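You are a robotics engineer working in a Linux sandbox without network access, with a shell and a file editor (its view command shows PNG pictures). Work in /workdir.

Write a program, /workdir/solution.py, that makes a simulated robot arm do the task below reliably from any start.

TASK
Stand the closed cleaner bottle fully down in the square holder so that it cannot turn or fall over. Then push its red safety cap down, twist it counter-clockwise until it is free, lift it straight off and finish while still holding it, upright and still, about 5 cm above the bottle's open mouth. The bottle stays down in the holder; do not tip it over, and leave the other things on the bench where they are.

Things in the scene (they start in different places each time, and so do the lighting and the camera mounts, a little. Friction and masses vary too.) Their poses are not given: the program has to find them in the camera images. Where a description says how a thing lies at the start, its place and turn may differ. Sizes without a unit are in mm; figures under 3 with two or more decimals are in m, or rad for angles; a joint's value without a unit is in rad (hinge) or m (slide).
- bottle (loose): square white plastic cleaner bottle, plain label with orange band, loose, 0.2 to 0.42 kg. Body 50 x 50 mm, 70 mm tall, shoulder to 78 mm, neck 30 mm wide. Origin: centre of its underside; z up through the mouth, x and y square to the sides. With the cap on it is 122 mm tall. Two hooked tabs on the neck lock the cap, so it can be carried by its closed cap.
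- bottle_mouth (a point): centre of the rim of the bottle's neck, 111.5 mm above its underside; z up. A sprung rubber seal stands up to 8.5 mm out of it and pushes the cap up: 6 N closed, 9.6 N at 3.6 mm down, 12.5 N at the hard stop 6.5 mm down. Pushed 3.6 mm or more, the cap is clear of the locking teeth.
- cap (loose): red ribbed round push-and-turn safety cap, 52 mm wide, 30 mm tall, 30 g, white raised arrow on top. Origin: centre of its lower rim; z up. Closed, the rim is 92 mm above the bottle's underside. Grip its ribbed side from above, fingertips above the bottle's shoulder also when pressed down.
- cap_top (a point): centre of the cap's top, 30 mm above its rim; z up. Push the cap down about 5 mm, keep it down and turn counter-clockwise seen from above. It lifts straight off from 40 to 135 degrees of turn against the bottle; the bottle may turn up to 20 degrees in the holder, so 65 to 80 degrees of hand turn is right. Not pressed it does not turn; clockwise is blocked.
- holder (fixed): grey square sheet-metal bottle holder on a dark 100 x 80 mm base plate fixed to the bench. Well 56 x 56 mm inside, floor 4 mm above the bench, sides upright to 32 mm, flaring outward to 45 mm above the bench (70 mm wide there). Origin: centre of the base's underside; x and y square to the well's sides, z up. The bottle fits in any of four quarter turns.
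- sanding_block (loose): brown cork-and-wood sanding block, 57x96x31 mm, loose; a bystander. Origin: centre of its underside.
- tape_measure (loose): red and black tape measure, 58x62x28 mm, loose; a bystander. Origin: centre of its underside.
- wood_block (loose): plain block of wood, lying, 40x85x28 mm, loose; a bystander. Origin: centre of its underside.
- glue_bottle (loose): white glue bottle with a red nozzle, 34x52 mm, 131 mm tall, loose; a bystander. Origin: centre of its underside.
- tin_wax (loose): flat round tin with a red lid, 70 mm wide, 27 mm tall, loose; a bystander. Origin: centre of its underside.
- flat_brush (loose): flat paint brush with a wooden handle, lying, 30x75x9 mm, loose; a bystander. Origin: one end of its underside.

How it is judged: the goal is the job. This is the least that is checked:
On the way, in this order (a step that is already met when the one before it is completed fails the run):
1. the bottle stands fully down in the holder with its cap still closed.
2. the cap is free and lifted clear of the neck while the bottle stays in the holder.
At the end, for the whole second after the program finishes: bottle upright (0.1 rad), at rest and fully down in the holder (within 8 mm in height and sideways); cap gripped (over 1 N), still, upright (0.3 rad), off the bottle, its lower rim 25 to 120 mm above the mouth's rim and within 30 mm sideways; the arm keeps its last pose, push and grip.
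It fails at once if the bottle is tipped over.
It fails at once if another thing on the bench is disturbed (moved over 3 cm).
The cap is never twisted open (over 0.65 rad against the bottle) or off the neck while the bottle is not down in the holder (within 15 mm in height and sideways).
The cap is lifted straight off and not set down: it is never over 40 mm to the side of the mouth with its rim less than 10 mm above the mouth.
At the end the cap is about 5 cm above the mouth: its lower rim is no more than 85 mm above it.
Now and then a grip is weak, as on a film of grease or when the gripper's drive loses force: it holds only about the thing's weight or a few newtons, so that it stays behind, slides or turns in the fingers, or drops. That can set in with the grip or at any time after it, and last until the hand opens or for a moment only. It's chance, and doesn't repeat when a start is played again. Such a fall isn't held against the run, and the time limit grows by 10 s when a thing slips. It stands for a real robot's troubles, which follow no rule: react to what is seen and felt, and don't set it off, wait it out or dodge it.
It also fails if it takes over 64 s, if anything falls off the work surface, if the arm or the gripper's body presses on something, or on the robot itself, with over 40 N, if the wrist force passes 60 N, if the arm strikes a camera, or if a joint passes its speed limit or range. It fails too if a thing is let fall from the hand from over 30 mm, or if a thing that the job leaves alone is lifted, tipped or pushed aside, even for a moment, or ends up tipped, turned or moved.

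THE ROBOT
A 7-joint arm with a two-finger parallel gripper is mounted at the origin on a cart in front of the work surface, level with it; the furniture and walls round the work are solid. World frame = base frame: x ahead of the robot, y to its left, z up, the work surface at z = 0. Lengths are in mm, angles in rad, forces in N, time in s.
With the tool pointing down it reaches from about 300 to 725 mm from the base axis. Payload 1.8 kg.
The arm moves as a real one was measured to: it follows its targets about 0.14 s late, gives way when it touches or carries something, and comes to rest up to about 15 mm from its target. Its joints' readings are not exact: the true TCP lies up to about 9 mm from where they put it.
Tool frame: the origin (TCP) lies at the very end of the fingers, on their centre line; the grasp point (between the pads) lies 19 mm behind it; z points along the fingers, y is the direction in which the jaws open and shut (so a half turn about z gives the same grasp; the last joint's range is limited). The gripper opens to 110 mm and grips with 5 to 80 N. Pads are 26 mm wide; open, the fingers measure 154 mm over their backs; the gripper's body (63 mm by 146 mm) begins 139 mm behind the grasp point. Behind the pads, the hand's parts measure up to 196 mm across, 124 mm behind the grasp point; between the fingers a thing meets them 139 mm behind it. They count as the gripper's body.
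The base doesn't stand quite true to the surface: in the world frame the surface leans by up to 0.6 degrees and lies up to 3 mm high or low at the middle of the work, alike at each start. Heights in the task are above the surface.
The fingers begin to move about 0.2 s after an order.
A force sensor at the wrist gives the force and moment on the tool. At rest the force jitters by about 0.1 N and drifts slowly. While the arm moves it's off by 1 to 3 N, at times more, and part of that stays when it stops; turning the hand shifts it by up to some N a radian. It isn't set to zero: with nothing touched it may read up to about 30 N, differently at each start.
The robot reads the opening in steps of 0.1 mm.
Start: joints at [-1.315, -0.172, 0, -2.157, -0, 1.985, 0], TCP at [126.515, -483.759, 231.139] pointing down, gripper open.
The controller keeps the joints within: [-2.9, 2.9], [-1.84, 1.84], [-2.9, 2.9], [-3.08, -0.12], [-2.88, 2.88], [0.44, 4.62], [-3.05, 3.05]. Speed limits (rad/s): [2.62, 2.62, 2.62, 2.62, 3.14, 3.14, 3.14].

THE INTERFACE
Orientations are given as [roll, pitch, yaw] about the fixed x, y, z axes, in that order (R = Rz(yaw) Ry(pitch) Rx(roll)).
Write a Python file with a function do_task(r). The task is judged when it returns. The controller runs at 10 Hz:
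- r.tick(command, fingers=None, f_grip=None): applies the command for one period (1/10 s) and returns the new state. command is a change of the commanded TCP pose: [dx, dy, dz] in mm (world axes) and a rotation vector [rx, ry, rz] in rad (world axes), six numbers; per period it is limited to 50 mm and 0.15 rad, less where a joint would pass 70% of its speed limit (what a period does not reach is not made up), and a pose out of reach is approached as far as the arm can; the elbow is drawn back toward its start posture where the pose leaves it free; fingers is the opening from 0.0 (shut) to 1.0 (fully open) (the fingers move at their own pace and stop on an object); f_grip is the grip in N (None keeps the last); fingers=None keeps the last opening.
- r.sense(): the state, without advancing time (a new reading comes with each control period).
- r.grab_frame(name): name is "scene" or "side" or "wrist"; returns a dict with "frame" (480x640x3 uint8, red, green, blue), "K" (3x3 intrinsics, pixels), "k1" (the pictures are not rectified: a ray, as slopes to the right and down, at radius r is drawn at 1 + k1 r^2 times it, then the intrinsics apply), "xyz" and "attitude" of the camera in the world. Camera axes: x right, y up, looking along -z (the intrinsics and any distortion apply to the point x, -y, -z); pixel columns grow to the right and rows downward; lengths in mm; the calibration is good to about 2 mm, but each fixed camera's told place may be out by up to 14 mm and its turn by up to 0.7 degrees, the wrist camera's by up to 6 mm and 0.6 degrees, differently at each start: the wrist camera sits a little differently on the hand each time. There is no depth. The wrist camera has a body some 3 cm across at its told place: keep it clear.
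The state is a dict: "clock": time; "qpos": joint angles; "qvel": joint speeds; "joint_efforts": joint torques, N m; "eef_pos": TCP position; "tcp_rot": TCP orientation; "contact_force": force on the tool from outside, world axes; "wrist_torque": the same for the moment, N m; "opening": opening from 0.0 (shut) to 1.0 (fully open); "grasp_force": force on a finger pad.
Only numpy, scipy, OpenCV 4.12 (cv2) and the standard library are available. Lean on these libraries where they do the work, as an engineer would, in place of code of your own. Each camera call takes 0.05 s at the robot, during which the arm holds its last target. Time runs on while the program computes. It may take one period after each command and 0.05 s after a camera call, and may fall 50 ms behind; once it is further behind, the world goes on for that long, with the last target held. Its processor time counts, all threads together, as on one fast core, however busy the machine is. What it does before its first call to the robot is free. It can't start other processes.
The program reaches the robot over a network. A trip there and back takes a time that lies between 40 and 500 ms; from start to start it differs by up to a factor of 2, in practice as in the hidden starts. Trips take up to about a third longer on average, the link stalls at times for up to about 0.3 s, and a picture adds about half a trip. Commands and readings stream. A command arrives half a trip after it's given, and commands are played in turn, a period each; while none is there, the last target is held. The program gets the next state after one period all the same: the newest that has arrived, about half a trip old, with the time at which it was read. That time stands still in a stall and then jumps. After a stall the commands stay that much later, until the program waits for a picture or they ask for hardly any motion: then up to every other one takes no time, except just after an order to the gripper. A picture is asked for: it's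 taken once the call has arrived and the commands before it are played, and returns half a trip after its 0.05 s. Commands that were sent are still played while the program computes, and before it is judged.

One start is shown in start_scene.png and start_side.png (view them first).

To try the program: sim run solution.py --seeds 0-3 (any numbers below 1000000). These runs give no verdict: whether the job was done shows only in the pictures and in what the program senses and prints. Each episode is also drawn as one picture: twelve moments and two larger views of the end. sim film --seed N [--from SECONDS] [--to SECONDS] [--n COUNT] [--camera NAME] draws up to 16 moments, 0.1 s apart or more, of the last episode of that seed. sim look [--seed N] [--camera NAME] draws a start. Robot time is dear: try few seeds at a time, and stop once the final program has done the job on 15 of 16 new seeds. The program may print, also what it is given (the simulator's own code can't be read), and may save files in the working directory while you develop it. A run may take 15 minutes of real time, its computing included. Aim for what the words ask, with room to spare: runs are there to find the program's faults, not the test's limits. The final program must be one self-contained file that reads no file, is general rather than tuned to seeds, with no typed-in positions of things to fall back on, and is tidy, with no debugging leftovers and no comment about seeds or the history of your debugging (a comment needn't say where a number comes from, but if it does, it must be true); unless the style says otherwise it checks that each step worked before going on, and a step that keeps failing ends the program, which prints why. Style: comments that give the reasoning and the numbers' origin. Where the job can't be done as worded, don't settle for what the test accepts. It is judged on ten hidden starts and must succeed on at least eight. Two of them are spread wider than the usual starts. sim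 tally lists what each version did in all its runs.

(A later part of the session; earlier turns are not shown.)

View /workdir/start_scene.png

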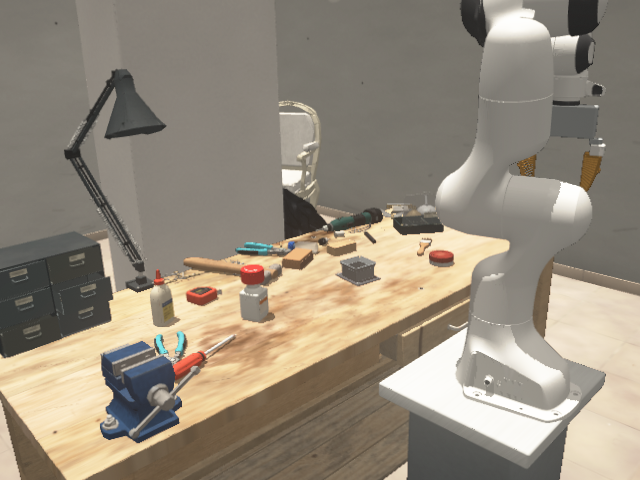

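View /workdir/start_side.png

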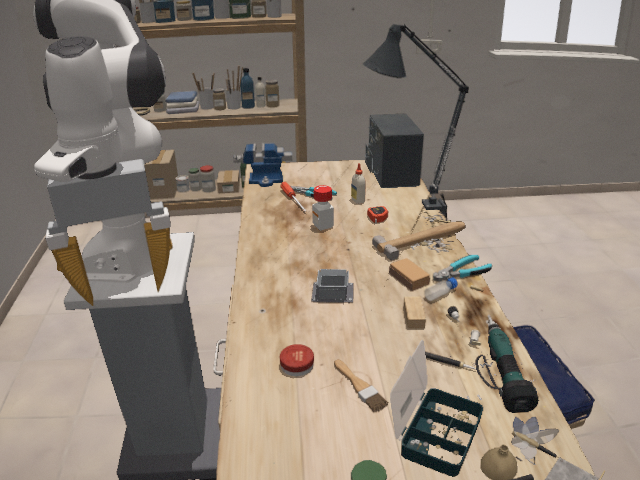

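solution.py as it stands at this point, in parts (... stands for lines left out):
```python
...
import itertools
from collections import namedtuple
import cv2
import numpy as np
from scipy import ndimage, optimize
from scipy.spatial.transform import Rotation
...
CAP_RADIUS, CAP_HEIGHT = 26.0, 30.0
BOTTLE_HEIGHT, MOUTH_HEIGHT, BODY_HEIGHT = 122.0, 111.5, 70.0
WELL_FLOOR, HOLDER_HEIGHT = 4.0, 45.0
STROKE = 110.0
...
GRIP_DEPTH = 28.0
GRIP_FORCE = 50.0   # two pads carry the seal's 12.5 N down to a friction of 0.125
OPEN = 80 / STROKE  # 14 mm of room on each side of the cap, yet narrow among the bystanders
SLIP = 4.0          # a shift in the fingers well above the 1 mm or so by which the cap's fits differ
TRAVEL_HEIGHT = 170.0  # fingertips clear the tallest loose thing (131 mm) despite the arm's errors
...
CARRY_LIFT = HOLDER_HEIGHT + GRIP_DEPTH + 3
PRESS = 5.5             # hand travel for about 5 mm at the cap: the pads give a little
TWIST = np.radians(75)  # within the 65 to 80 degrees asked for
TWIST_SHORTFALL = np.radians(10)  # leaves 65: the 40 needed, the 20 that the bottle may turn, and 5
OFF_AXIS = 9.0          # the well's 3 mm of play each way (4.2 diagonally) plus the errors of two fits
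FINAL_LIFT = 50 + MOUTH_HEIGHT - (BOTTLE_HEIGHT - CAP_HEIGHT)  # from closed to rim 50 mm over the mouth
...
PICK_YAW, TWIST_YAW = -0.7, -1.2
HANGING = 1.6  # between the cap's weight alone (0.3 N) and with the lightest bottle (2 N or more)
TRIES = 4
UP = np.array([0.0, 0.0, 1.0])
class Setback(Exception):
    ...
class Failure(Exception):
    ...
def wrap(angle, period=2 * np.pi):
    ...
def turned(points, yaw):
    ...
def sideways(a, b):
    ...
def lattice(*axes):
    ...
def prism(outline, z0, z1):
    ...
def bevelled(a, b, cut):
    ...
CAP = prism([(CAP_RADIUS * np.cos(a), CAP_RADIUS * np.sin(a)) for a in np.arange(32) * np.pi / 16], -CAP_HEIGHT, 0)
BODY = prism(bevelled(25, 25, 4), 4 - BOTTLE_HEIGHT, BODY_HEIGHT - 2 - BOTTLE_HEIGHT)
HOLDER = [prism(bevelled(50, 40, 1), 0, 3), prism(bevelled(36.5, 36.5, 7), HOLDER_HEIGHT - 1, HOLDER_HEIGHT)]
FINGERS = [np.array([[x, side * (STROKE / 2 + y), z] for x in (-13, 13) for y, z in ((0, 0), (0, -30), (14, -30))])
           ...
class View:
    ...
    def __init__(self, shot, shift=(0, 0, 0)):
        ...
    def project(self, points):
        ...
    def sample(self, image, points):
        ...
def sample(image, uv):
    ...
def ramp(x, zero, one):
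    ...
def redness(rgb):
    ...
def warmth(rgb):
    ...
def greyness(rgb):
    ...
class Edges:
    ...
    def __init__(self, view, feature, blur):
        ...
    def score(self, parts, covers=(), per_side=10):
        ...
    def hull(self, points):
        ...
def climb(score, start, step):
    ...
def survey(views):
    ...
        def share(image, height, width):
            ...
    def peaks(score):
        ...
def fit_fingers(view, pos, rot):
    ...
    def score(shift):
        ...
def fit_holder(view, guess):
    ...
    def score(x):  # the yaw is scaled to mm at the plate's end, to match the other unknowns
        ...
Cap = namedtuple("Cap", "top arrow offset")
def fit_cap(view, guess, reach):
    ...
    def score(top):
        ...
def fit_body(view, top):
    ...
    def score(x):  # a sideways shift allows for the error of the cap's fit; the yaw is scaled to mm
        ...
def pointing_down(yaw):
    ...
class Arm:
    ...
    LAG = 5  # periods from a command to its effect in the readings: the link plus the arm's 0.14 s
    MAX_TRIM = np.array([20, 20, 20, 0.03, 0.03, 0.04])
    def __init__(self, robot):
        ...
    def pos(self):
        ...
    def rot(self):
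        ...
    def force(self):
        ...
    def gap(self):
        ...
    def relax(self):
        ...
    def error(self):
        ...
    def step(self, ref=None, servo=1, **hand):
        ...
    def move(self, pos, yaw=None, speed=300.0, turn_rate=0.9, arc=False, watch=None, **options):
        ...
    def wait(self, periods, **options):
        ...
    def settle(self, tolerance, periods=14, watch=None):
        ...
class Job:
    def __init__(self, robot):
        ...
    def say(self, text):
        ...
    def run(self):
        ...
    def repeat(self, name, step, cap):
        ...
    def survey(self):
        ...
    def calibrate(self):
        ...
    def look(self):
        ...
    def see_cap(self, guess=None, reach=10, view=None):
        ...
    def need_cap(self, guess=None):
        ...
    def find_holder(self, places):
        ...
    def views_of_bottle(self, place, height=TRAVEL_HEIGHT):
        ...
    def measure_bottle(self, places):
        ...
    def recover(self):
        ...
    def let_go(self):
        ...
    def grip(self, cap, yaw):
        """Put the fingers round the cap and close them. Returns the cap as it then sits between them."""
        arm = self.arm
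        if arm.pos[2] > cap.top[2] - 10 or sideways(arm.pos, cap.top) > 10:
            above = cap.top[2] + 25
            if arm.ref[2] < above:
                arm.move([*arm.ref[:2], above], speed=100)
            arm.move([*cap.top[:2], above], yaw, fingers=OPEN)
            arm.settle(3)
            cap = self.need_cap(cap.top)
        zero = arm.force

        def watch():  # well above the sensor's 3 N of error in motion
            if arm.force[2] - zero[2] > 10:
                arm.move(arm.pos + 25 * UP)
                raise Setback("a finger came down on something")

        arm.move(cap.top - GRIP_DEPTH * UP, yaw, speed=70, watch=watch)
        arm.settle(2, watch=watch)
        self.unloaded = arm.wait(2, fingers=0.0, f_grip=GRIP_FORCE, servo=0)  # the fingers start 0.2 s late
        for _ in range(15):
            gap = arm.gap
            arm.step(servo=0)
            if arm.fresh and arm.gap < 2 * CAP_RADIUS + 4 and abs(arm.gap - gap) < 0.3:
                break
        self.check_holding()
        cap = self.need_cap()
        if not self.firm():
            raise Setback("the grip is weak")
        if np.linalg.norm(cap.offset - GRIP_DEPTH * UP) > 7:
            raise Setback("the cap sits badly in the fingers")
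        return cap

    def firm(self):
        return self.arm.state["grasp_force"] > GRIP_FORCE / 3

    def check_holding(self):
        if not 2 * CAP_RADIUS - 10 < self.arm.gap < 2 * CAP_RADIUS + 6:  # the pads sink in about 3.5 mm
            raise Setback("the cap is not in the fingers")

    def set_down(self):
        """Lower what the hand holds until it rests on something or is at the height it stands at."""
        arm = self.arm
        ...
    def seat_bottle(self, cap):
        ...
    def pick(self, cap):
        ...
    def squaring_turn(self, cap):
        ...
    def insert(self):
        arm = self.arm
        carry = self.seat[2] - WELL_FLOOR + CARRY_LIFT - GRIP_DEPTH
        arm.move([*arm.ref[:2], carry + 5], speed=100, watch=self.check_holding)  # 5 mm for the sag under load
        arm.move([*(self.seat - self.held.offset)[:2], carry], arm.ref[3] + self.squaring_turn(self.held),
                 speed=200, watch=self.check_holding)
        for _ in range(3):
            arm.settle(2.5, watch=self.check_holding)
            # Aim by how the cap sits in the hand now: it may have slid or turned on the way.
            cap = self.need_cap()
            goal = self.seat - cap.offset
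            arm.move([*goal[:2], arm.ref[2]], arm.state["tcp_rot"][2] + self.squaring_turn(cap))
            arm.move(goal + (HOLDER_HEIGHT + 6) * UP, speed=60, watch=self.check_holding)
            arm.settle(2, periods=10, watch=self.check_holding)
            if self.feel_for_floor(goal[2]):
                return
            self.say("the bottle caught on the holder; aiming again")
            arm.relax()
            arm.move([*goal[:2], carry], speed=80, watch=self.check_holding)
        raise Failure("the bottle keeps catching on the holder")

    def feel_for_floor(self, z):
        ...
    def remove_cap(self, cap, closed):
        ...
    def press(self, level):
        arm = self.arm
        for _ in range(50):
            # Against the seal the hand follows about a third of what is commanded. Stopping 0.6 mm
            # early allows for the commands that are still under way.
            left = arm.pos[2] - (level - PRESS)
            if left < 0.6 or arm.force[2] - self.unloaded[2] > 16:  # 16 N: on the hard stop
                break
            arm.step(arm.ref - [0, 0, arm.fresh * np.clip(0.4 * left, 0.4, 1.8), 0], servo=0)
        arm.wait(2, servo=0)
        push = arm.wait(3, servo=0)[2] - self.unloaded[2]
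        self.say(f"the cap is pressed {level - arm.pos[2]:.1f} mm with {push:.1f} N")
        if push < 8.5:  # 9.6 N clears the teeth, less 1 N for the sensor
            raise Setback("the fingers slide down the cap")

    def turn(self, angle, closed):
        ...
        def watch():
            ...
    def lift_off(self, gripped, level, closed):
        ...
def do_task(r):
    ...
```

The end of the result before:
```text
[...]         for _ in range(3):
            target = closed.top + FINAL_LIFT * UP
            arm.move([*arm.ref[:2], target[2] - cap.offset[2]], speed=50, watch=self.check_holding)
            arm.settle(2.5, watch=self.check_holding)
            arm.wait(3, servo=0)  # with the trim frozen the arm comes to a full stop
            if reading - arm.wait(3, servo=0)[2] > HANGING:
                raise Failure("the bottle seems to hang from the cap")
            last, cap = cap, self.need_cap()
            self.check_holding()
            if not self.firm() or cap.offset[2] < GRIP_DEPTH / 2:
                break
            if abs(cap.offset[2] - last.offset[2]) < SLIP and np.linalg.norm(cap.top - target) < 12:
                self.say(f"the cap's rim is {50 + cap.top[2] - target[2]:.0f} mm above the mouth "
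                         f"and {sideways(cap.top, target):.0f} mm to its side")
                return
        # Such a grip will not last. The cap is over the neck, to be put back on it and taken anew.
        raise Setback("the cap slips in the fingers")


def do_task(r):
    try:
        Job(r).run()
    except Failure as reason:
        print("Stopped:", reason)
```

```bash
cd /workdir; python3 - <<'E'
s=open('solution.py').read()
def rep(a,b):
    global s
    assert s.count(a)==1,a
    s=s.replace(a,b)
rep('''            left = arm.pos[2] - (level - PRESS)
            if left < 0.6 or arm.force[2] - self.unloaded[2] > 16:  # 16 N: on the hard stop
                break
''','''            left, push = arm.pos[2] - (level - PRESS), arm.force[2] - self.unloaded[2]
            # After a brief slide the seal is felt but not yet far enough down: go up to 3 mm further.
            short = 4 < push < 9.3 and left > -3
            if left < 0.6 and not short or push > 16:  # 16 N: on the hard stop
                break
''')
rep('''        if not self.firm():
            raise Setback("the grip is weak")
''','''        self.check_firm()
''')
rep('''    def check_holding(self):
''','''    def check_firm(self):
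        self.check_holding()
        if not self.firm():
            raise Setback("the grip is weak")

    def check_holding(self):
''')
rep('''        arm.move([*arm.ref[:2], carry + 5], speed=100, watch=self.check_holding)  # 5 mm for the sag under load
''','''        # While the bottle is still over its own place, a weakening grip is a reason to put it back.
        # Further on there may be other things below it, so it is taken on to the holder if it lasts.
        arm.move([*arm.ref[:2], carry + 5], speed=100, watch=self.check_firm)  # 5 mm for the sag under load
''')
open('solution.py','w').write(s)
E
sim run solution.py --seeds 100-107 | tee fin1.txt | grep -v -e printed -e 'holder at' -e 'cap at' -e lifted
```

```text
seed 100: ran (32.72 s, 0.27 s of it while the program computed)
  peaks (forces smoothed over 0.04 s; joint_speed as a share of its limit): {'wrist_N': 10.79, 'joint_speed': 0.4}
     18.7 s  the bottle stands in the holder (off by [ 1.4  1.5 -0. ])
     24.4 s  the cap is pressed 5.2 mm with 10.3 N
     26.9 s  the cap is turned 73 deg
     28.9 s  the cap is raised 6.6 mm and weighs 0.6 N
     31.4 s  the cap's rim is 50 mm above the mouth and 1 mm to its side
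     31.4 s  done: the cap is held above the open bottle
seed 101: ran (33.22 s, 0.17 s of it while the program computed)
  peaks (forces smoothed over 0.04 s; joint_speed as a share of its limit): {'wrist_N': 10.47, 'joint_speed': 0.39}
     19.4 s  the bottle stands in the holder (off by [ 1.6 -0.4 -0.2])
     24.8 s  the cap is pressed 5.2 mm with 10.4 N
     27.3 s  the cap is turned 73 deg
     29.2 s  the cap is raised 6.2 mm and weighs 0.6 N
     31.9 s  the cap's rim is 50 mm above the mouth and 0 mm to its side
     31.9 s  done: the cap is held above the open bottle
seed 102: ran (35.48 s, 0.2 s of it while the program computed)
  peaks (forces smoothed over 0.04 s; joint_speed as a share of its limit): {'wrist_N': 11.23, 'joint_speed': 0.39}
     22.5 s  the bottle stands in the holder (off by [-0.1 -1.9 -1.2])
     26.9 s  the cap is pressed 5.3 mm with 10.5 N
     29.5 s  the cap is turned 73 deg
     31.5 s  the cap is raised 8.7 mm and weighs 0.6 N
     34.1 s  the cap's rim is 50 mm above the mouth and 3 mm to its side
     34.1 s  done: the cap is held above the open bottle
seed 103: ran (34.83 s, 0.18 s of it while the program computed)
  peaks (forces smoothed over 0.04 s; joint_speed as a share of its limit): {'wrist_N': 10.86, 'joint_speed': 0.32}
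     20.2 s  the bottle stands in the holder (off by [-0.1  1.9  1.1])
     26.4 s  the cap is pressed 7.4 mm with 9.6 N
     28.9 s  the cap is turned 77 deg
     31.0 s  the cap is raised 8.1 mm and weighs 1.1 N
     33.5 s  the cap's rim is 54 mm above the mouth and 2 mm to its side
     33.5 s  done: the cap is held above the open bottle
seed 104: ran (32.33 s, 0.3 s of it while the program computed)
  peaks (forces smoothed over 0.04 s; joint_speed as a share of its limit): {'wrist_N': 11.14, 'joint_speed': 0.35}
     20.1 s  the bottle stands in the holder (off by [-0.4 -1.5 -0.5])
     23.7 s  the cap is pressed 5.4 mm with 10.3 N
     26.3 s  the cap is turned 74 deg
     28.3 s  the cap is raised 8.1 mm and weighs 0.8 N
     30.9 s  the cap's rim is 51 mm above the mouth and 1 mm to its side
     30.9 s  done: the cap is held above the open bottle
seed 105: ran (32.92 s, 0.18 s of it while the program computed)
  peaks (forces smoothed over 0.04 s; joint_speed as a share of its limit): {'wrist_N': 11.07, 'joint_speed': 0.32}
     20.7 s  the bottle stands in the holder (off by [ 1.4  2.1 -0.8])
     24.4 s  the cap is pressed 5.3 mm with 10.3 N
     27.0 s  the cap is turned 73 deg
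     29.0 s  the cap is raised 8.1 mm and weighs 0.6 N
     31.6 s  the cap's rim is 52 mm above the mouth and 1 mm to its side
     31.6 s  done: the cap is held above the open bottle
seed 106: ran (34.91 s, 0.23 s of it while the program computed)
  peaks (forces smoothed over 0.04 s; joint_speed as a share of its limit): {'wrist_N': 10.97, 'joint_speed': 0.39}
     21.6 s  the bottle stands in the holder (off by [-0.7  2.1 -0.5])
     26.4 s  the cap is pressed 5.4 mm with 10.1 N
     29.0 s  the cap is turned 73 deg
     30.9 s  the cap is raised 7.1 mm and weighs 1.0 N
     33.5 s  the cap's rim is 50 mm above the mouth and 1 mm to its side
     33.5 s  done: the cap is held above the open bottle
seed 107: ran (35.25 s, 0.25 s of it while the program computed)
  peaks (forces smoothed over 0.04 s; joint_speed as a share of its limit): {'wrist_N': 10.76, 'joint_speed': 0.34}
     22.2 s  the bottle stands in the holder (off by [-1.1  0.7 -1.3])
     26.8 s  the cap is pressed 5.3 mm with 10.2 N
     29.3 s  the cap is turned 73 deg
     31.3 s  the cap is raised 8.6 mm and weighs 0.3 N
     33.9 s  the cap's rim is 51 mm above the mouth and 1 mm to its side
     33.9 s  done: the cap is held above the open bottle
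seed 100 drawn, picture: /workdir/pics/film_52_100.png
seed 101 drawn, picture: /workdir/pics/film_52_101.png
seed 102 drawn, picture: /workdir/pics/film_52_102.png
seed 103 drawn, picture: /workdir/pics/film_52_103.png
seed 104 drawn, picture: /workdir/pics/film_52_104.png
seed 105 drawn, picture: /workdir/pics/film_52_105.png
seed 106 drawn, picture: /workdir/pics/film_52_106.png
seed 107 drawn, picture: /workdir/pics/film_52_107.png
8 run
```

```bash
cd /workdir; sim run solution.py --seeds 108-115 | tee fin2.txt | grep -v -e printed -e 'holder at' -e 'cap at' -e lifted -e drawn; python3 - <<'E'
import cv2,glob,numpy as np
for k,rg in enumerate((range(100,108),range(108,116))):
    T=[]
    for s in rg:
        im=cv2.imread(sorted(glob.glob(f'/workdir/pics/film_*_{s}.png'))[-1])[675:]
        a=cv2.resize(im[:,:600],(400,300),interpolation=cv2.INTER_AREA); b=cv2.resize(im[110:410,760:1110],(350,300))
        t=np.hstack([a,b]); cv2.putText(t,str(s),(300,25),0,.8,(0,255,255),2); T.append(t)
    cv2.imwrite(f'/workdir/e{k}.png',np.vstack([np.hstack(T[i:i+2]) for i in range(0,8,2)]))
E
sim film --seed 103 --from 20 --to 30 --n 12 --camera wrist; sim tally | tail -30
```

View /workdir/e0.png

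View /workdir/e1.png

```text
seed 108: ran (33.82 s, 0.27 s of it while the program computed)
  peaks (forces smoothed over 0.04 s; joint_speed as a share of its limit): {'wrist_N': 10.71, 'joint_speed': 0.32}
     21.8 s  the bottle stands in the holder (off by [ 0.8 -2.6 -1.3])
     25.5 s  the cap is pressed 5.3 mm with 10.5 N
     28.1 s  the cap is turned 75 deg
     30.0 s  the cap is raised 8.2 mm and weighs 0.2 N
     32.5 s  the cap's rim is 51 mm above the mouth and 0 mm to its side
     32.5 s  done: the cap is held above the open bottle
seed 109: ran (35.78 s, 0.19 s of it while the program computed)
  peaks (forces smoothed over 0.04 s; joint_speed as a share of its limit): {'wrist_N': 10.8, 'joint_speed': 0.35}
     22.2 s  the bottle stands in the holder (off by [-1.7  4.3  0.4])
     27.4 s  the cap is pressed 5.4 mm with 10.6 N
     30.0 s  the cap is turned 73 deg
     31.8 s  the cap is raised 8.2 mm and weighs 0.3 N
     34.4 s  the cap's rim is 47 mm above the mouth and 2 mm to its side
     34.4 s  done: the cap is held above the open bottle
seed 110: ran (33.34 s, 0.19 s of it while the program computed)
  peaks (forces smoothed over 0.04 s; joint_speed as a share of its limit): {'wrist_N': 10.43, 'joint_speed': 0.35}
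     19.9 s  the bottle stands in the holder (off by [ 0.6 -0.7 -0.8])
     25.0 s  the cap is pressed 5.2 mm with 10.2 N
     27.5 s  the cap is turned 73 deg
     29.5 s  the cap is raised 8.0 mm and weighs 0.6 N
     32.0 s  the cap's rim is 51 mm above the mouth and 1 mm to its side
     32.0 s  done: the cap is held above the open bottle
seed 111: ran (40.2 s, 0.15 s of it while the program computed)
  peaks (forces smoothed over 0.04 s; joint_speed as a share of its limit): {'wrist_N': 10.74, 'joint_speed': 0.37}
     22.5 s  the bottle stands in the holder (off by [-0.7 -2.9 -1.6])
     25.6 s  the cap is pressed 9.4 mm with 0.4 N
     25.6 s  taking the cap off: the fingers slide down the cap
     31.9 s  the cap is pressed 5.2 mm with 10.1 N
     34.4 s  the cap is turned 73 deg
     36.4 s  the cap is raised 6.3 mm and weighs 0.2 N
     38.9 s  the cap's rim is 51 mm above the mouth and 2 mm to its side
     38.9 s  done: the cap is held above the open bottle
seed 112: ran (36.13 s, 0.17 s of it while the program computed)
  peaks (forces smoothed over 0.04 s; joint_speed as a share of its limit): {'wrist_N': 11.13, 'joint_speed': 0.32}
     21.3 s  the bottle stands in the holder (off by [ 0.3 -2.7 -1.1])
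     25.3 s  the cap is pressed 5.3 mm with 10.4 N
     27.8 s  the cap is turned 74 deg
     30.0 s  the cap is raised 9.2 mm and weighs 0.6 N
     34.8 s  the cap's rim is 50 mm above the mouth and 2 mm to its side
     34.8 s  done: the cap is held above the open bottle
seed 113: ran (31.77 s, 0.19 s of it while the program computed)
  peaks (forces smoothed over 0.04 s; joint_speed as a share of its limit): {'wrist_N': 11.1, 'joint_speed': 0.36}
     18.8 s  the bottle stands in the holder (off by [-2.1 -0.6 -0.5])
     23.3 s  the cap is pressed 5.3 mm with 10.4 N
     25.8 s  the cap is turned 73 deg
     27.8 s  the cap is raised 8.2 mm and weighs 0.5 N
     30.4 s  the cap's rim is 52 mm above the mouth and 2 mm to its side
     30.4 s  done: the cap is held above the open bottle
seed 114: ran (32.77 s, 0.28 s of it while the program computed)
  peaks (forces smoothed over 0.04 s; joint_speed as a share of its limit): {'wrist_N': 10.59, 'joint_speed': 0.35}
     20.2 s  the bottle stands in the holder (off by [-1.7  2.3  0.3])
     24.5 s  the cap is pressed 5.3 mm with 10.5 N
     27.1 s  the cap is turned 73 deg
     29.0 s  the cap is raised 8.4 mm and weighs 0.5 N
     31.4 s  the cap's rim is 51 mm above the mouth and 2 mm to its side
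     31.4 s  done: the cap is held above the open bottle
seed 115: ran (33.17 s, 0.15 s of it while the program computed)
  peaks (forces smoothed over 0.04 s; joint_speed as a share of its limit): {'wrist_N': 10.76, 'joint_speed': 0.39}
     19.5 s  the bottle stands in the holder (off by [-0.5  3.6  0.4])
     24.9 s  the cap is pressed 5.2 mm with 10.0 N
     27.4 s  the cap is turned 73 deg
     29.4 s  the cap is raised 7.3 mm and weighs 0.3 N
     31.8 s  the cap's rim is 51 mm above the mouth and 1 mm to its side
     31.8 s  done: the cap is held above the open bottle
8 run
picture: /workdir/pics/part_2_103.png
versions 1-1: 1 runs
version 2, probe2.py: 20 runs, on seeds 10-29; peak wrist force 0 N, highest fall 0 mm, largest shift of a thing to be left alone 0 mm
version 3, dev.py: 3 runs, on seeds 10,20,23; peak wrist force 2 N, highest fall 0 mm, largest shift of a thing to be left alone 0 mm
version 4, dev.py: 1 runs, on seeds 10; peak wrist force 10 N, highest fall 0 mm, largest shift of a thing to be left alone 0 mm
version 5, dev.py: 3 runs, on seeds 11,21,23; peak wrist force 11 N, highest fall 0 mm, largest shift of a thing to be left alone 0 mm
version 6, dev.py: 8 runs, on seeds 30-37; peak wrist force 11 N, highest fall 0 mm, largest shift of a thing to be left alone 0 mm
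version 7, dev.py: 1 runs, on seeds 32; peak wrist force 11 N, highest fall 22 mm, largest shift of a thing to be left alone 0 mm
version 8, dev.py: 1 runs, on seeds 31; peak wrist force 11 N, highest fall 2 mm, largest shift of a thing to be left alone 0 mm
version 9, dev.py: 1 runs, on seeds 37; peak wrist force 20 N, highest fall 46 mm, largest shift of a thing to be left alone 0 mm
version 10, dev.py: 1 runs, on seeds 35; peak wrist force 11 N, highest fall 27 mm, largest shift of a thing to be left alone 0 mm
version 11, dev.py: 1 runs, on seeds 32; peak wrist force 11 N, highest fall 0 mm, largest shift of a thing to be left alone 0 mm
version 12, dev.py: 3 runs, on seeds 16,19-20; peak wrist force 11 N, highest fall 0 mm, largest shift of a thing to be left alone 0 mm
version 13, solution.py as it stands: 16 runs, on seeds 100-115; peak wrist force 11 N, highest fall 0 mm, largest shift of a thing to be left alone 0 mm
```

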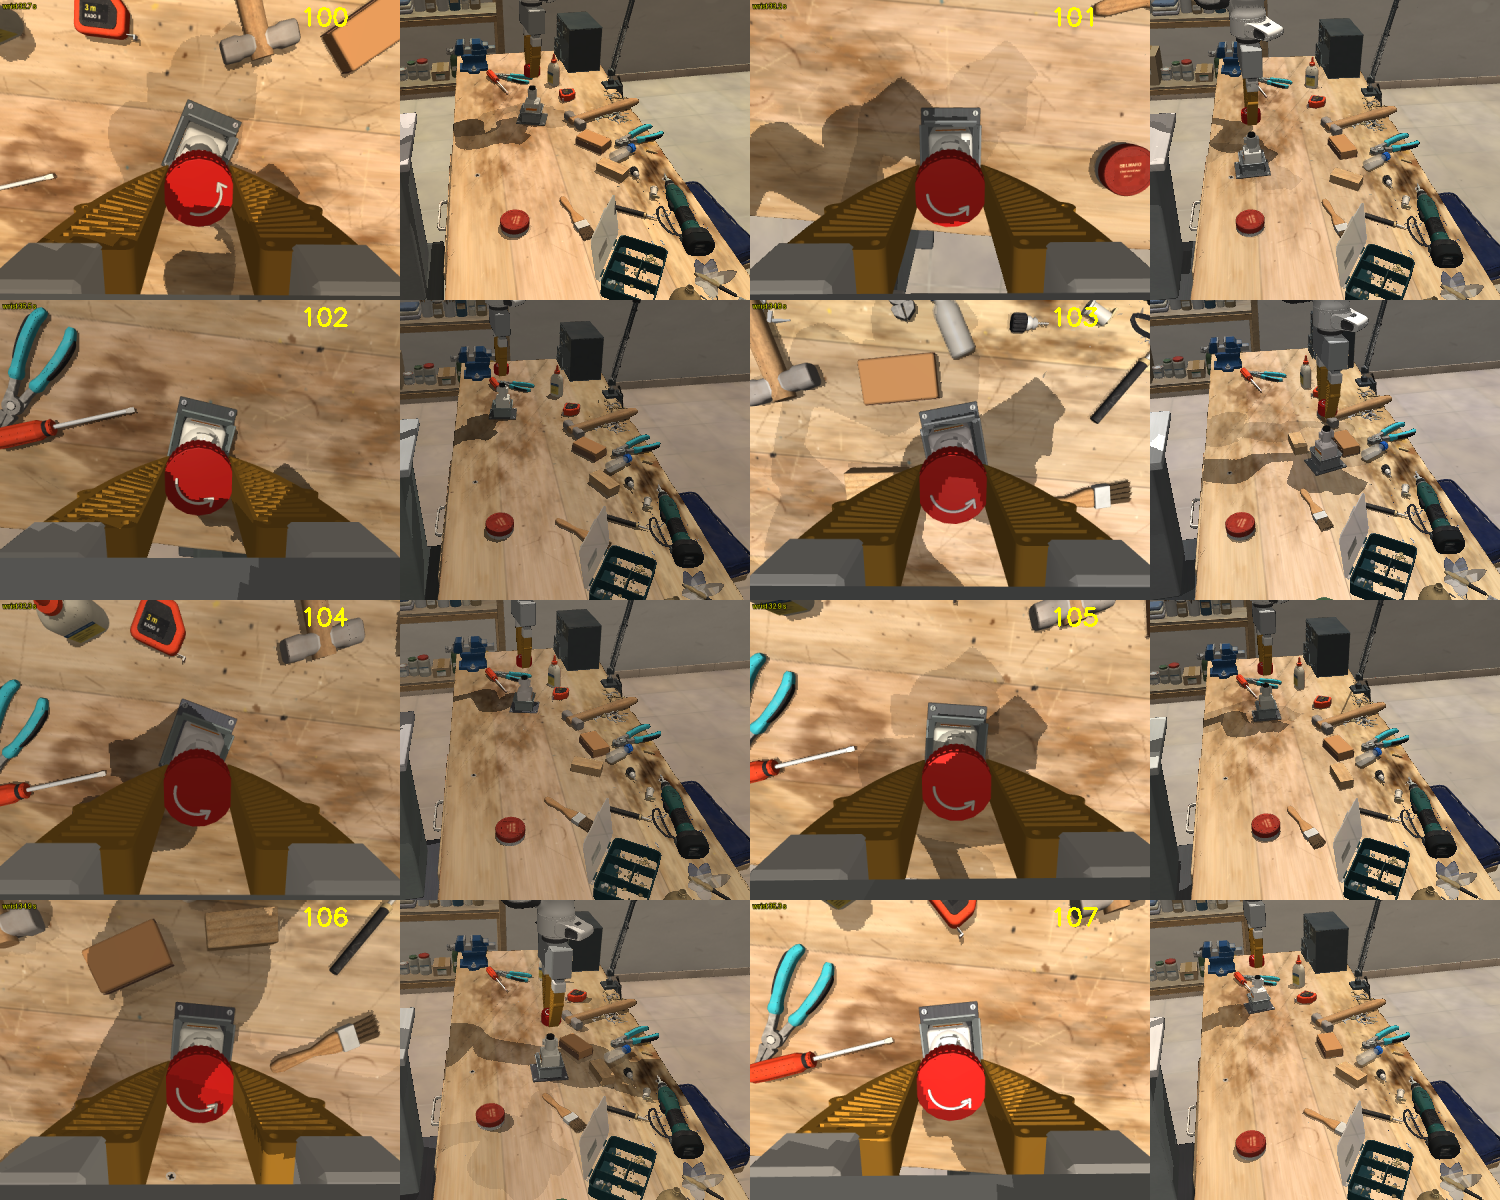

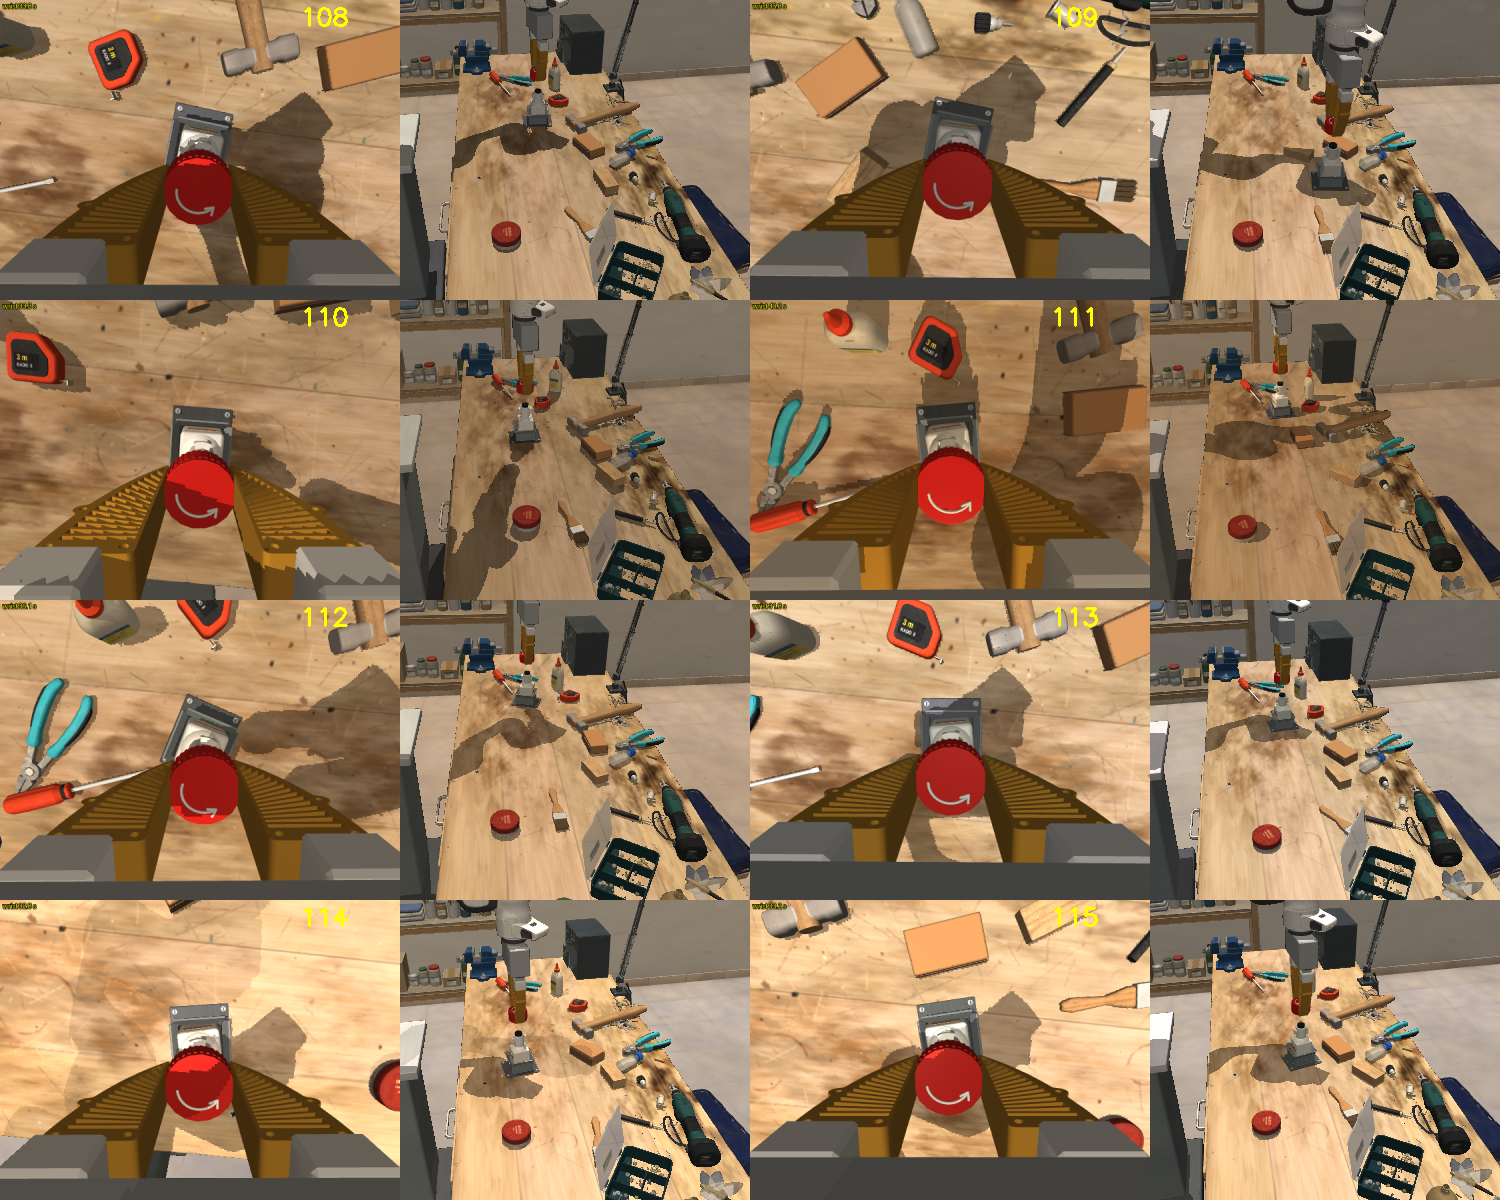

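```bash
cd /workdir; mkdir -p scratch; for f in *; do case $f in solution.py|start_scene.png|start_side.png|pics|scratch) ;; *) mv $f scratch/;; esac; done; ls; grep -n -i -E "seed|debug|open\(|pickle" solution.py; sim tally | tail -1
```

```text
pics
scratch
solution.py
start_scene.png
start_side.png
version 13, solution.py as it stands: 16 runs, on seeds 100-115; peak wrist force 11 N, highest fall 0 mm, largest shift of a thing to be left alone 0 mm
```

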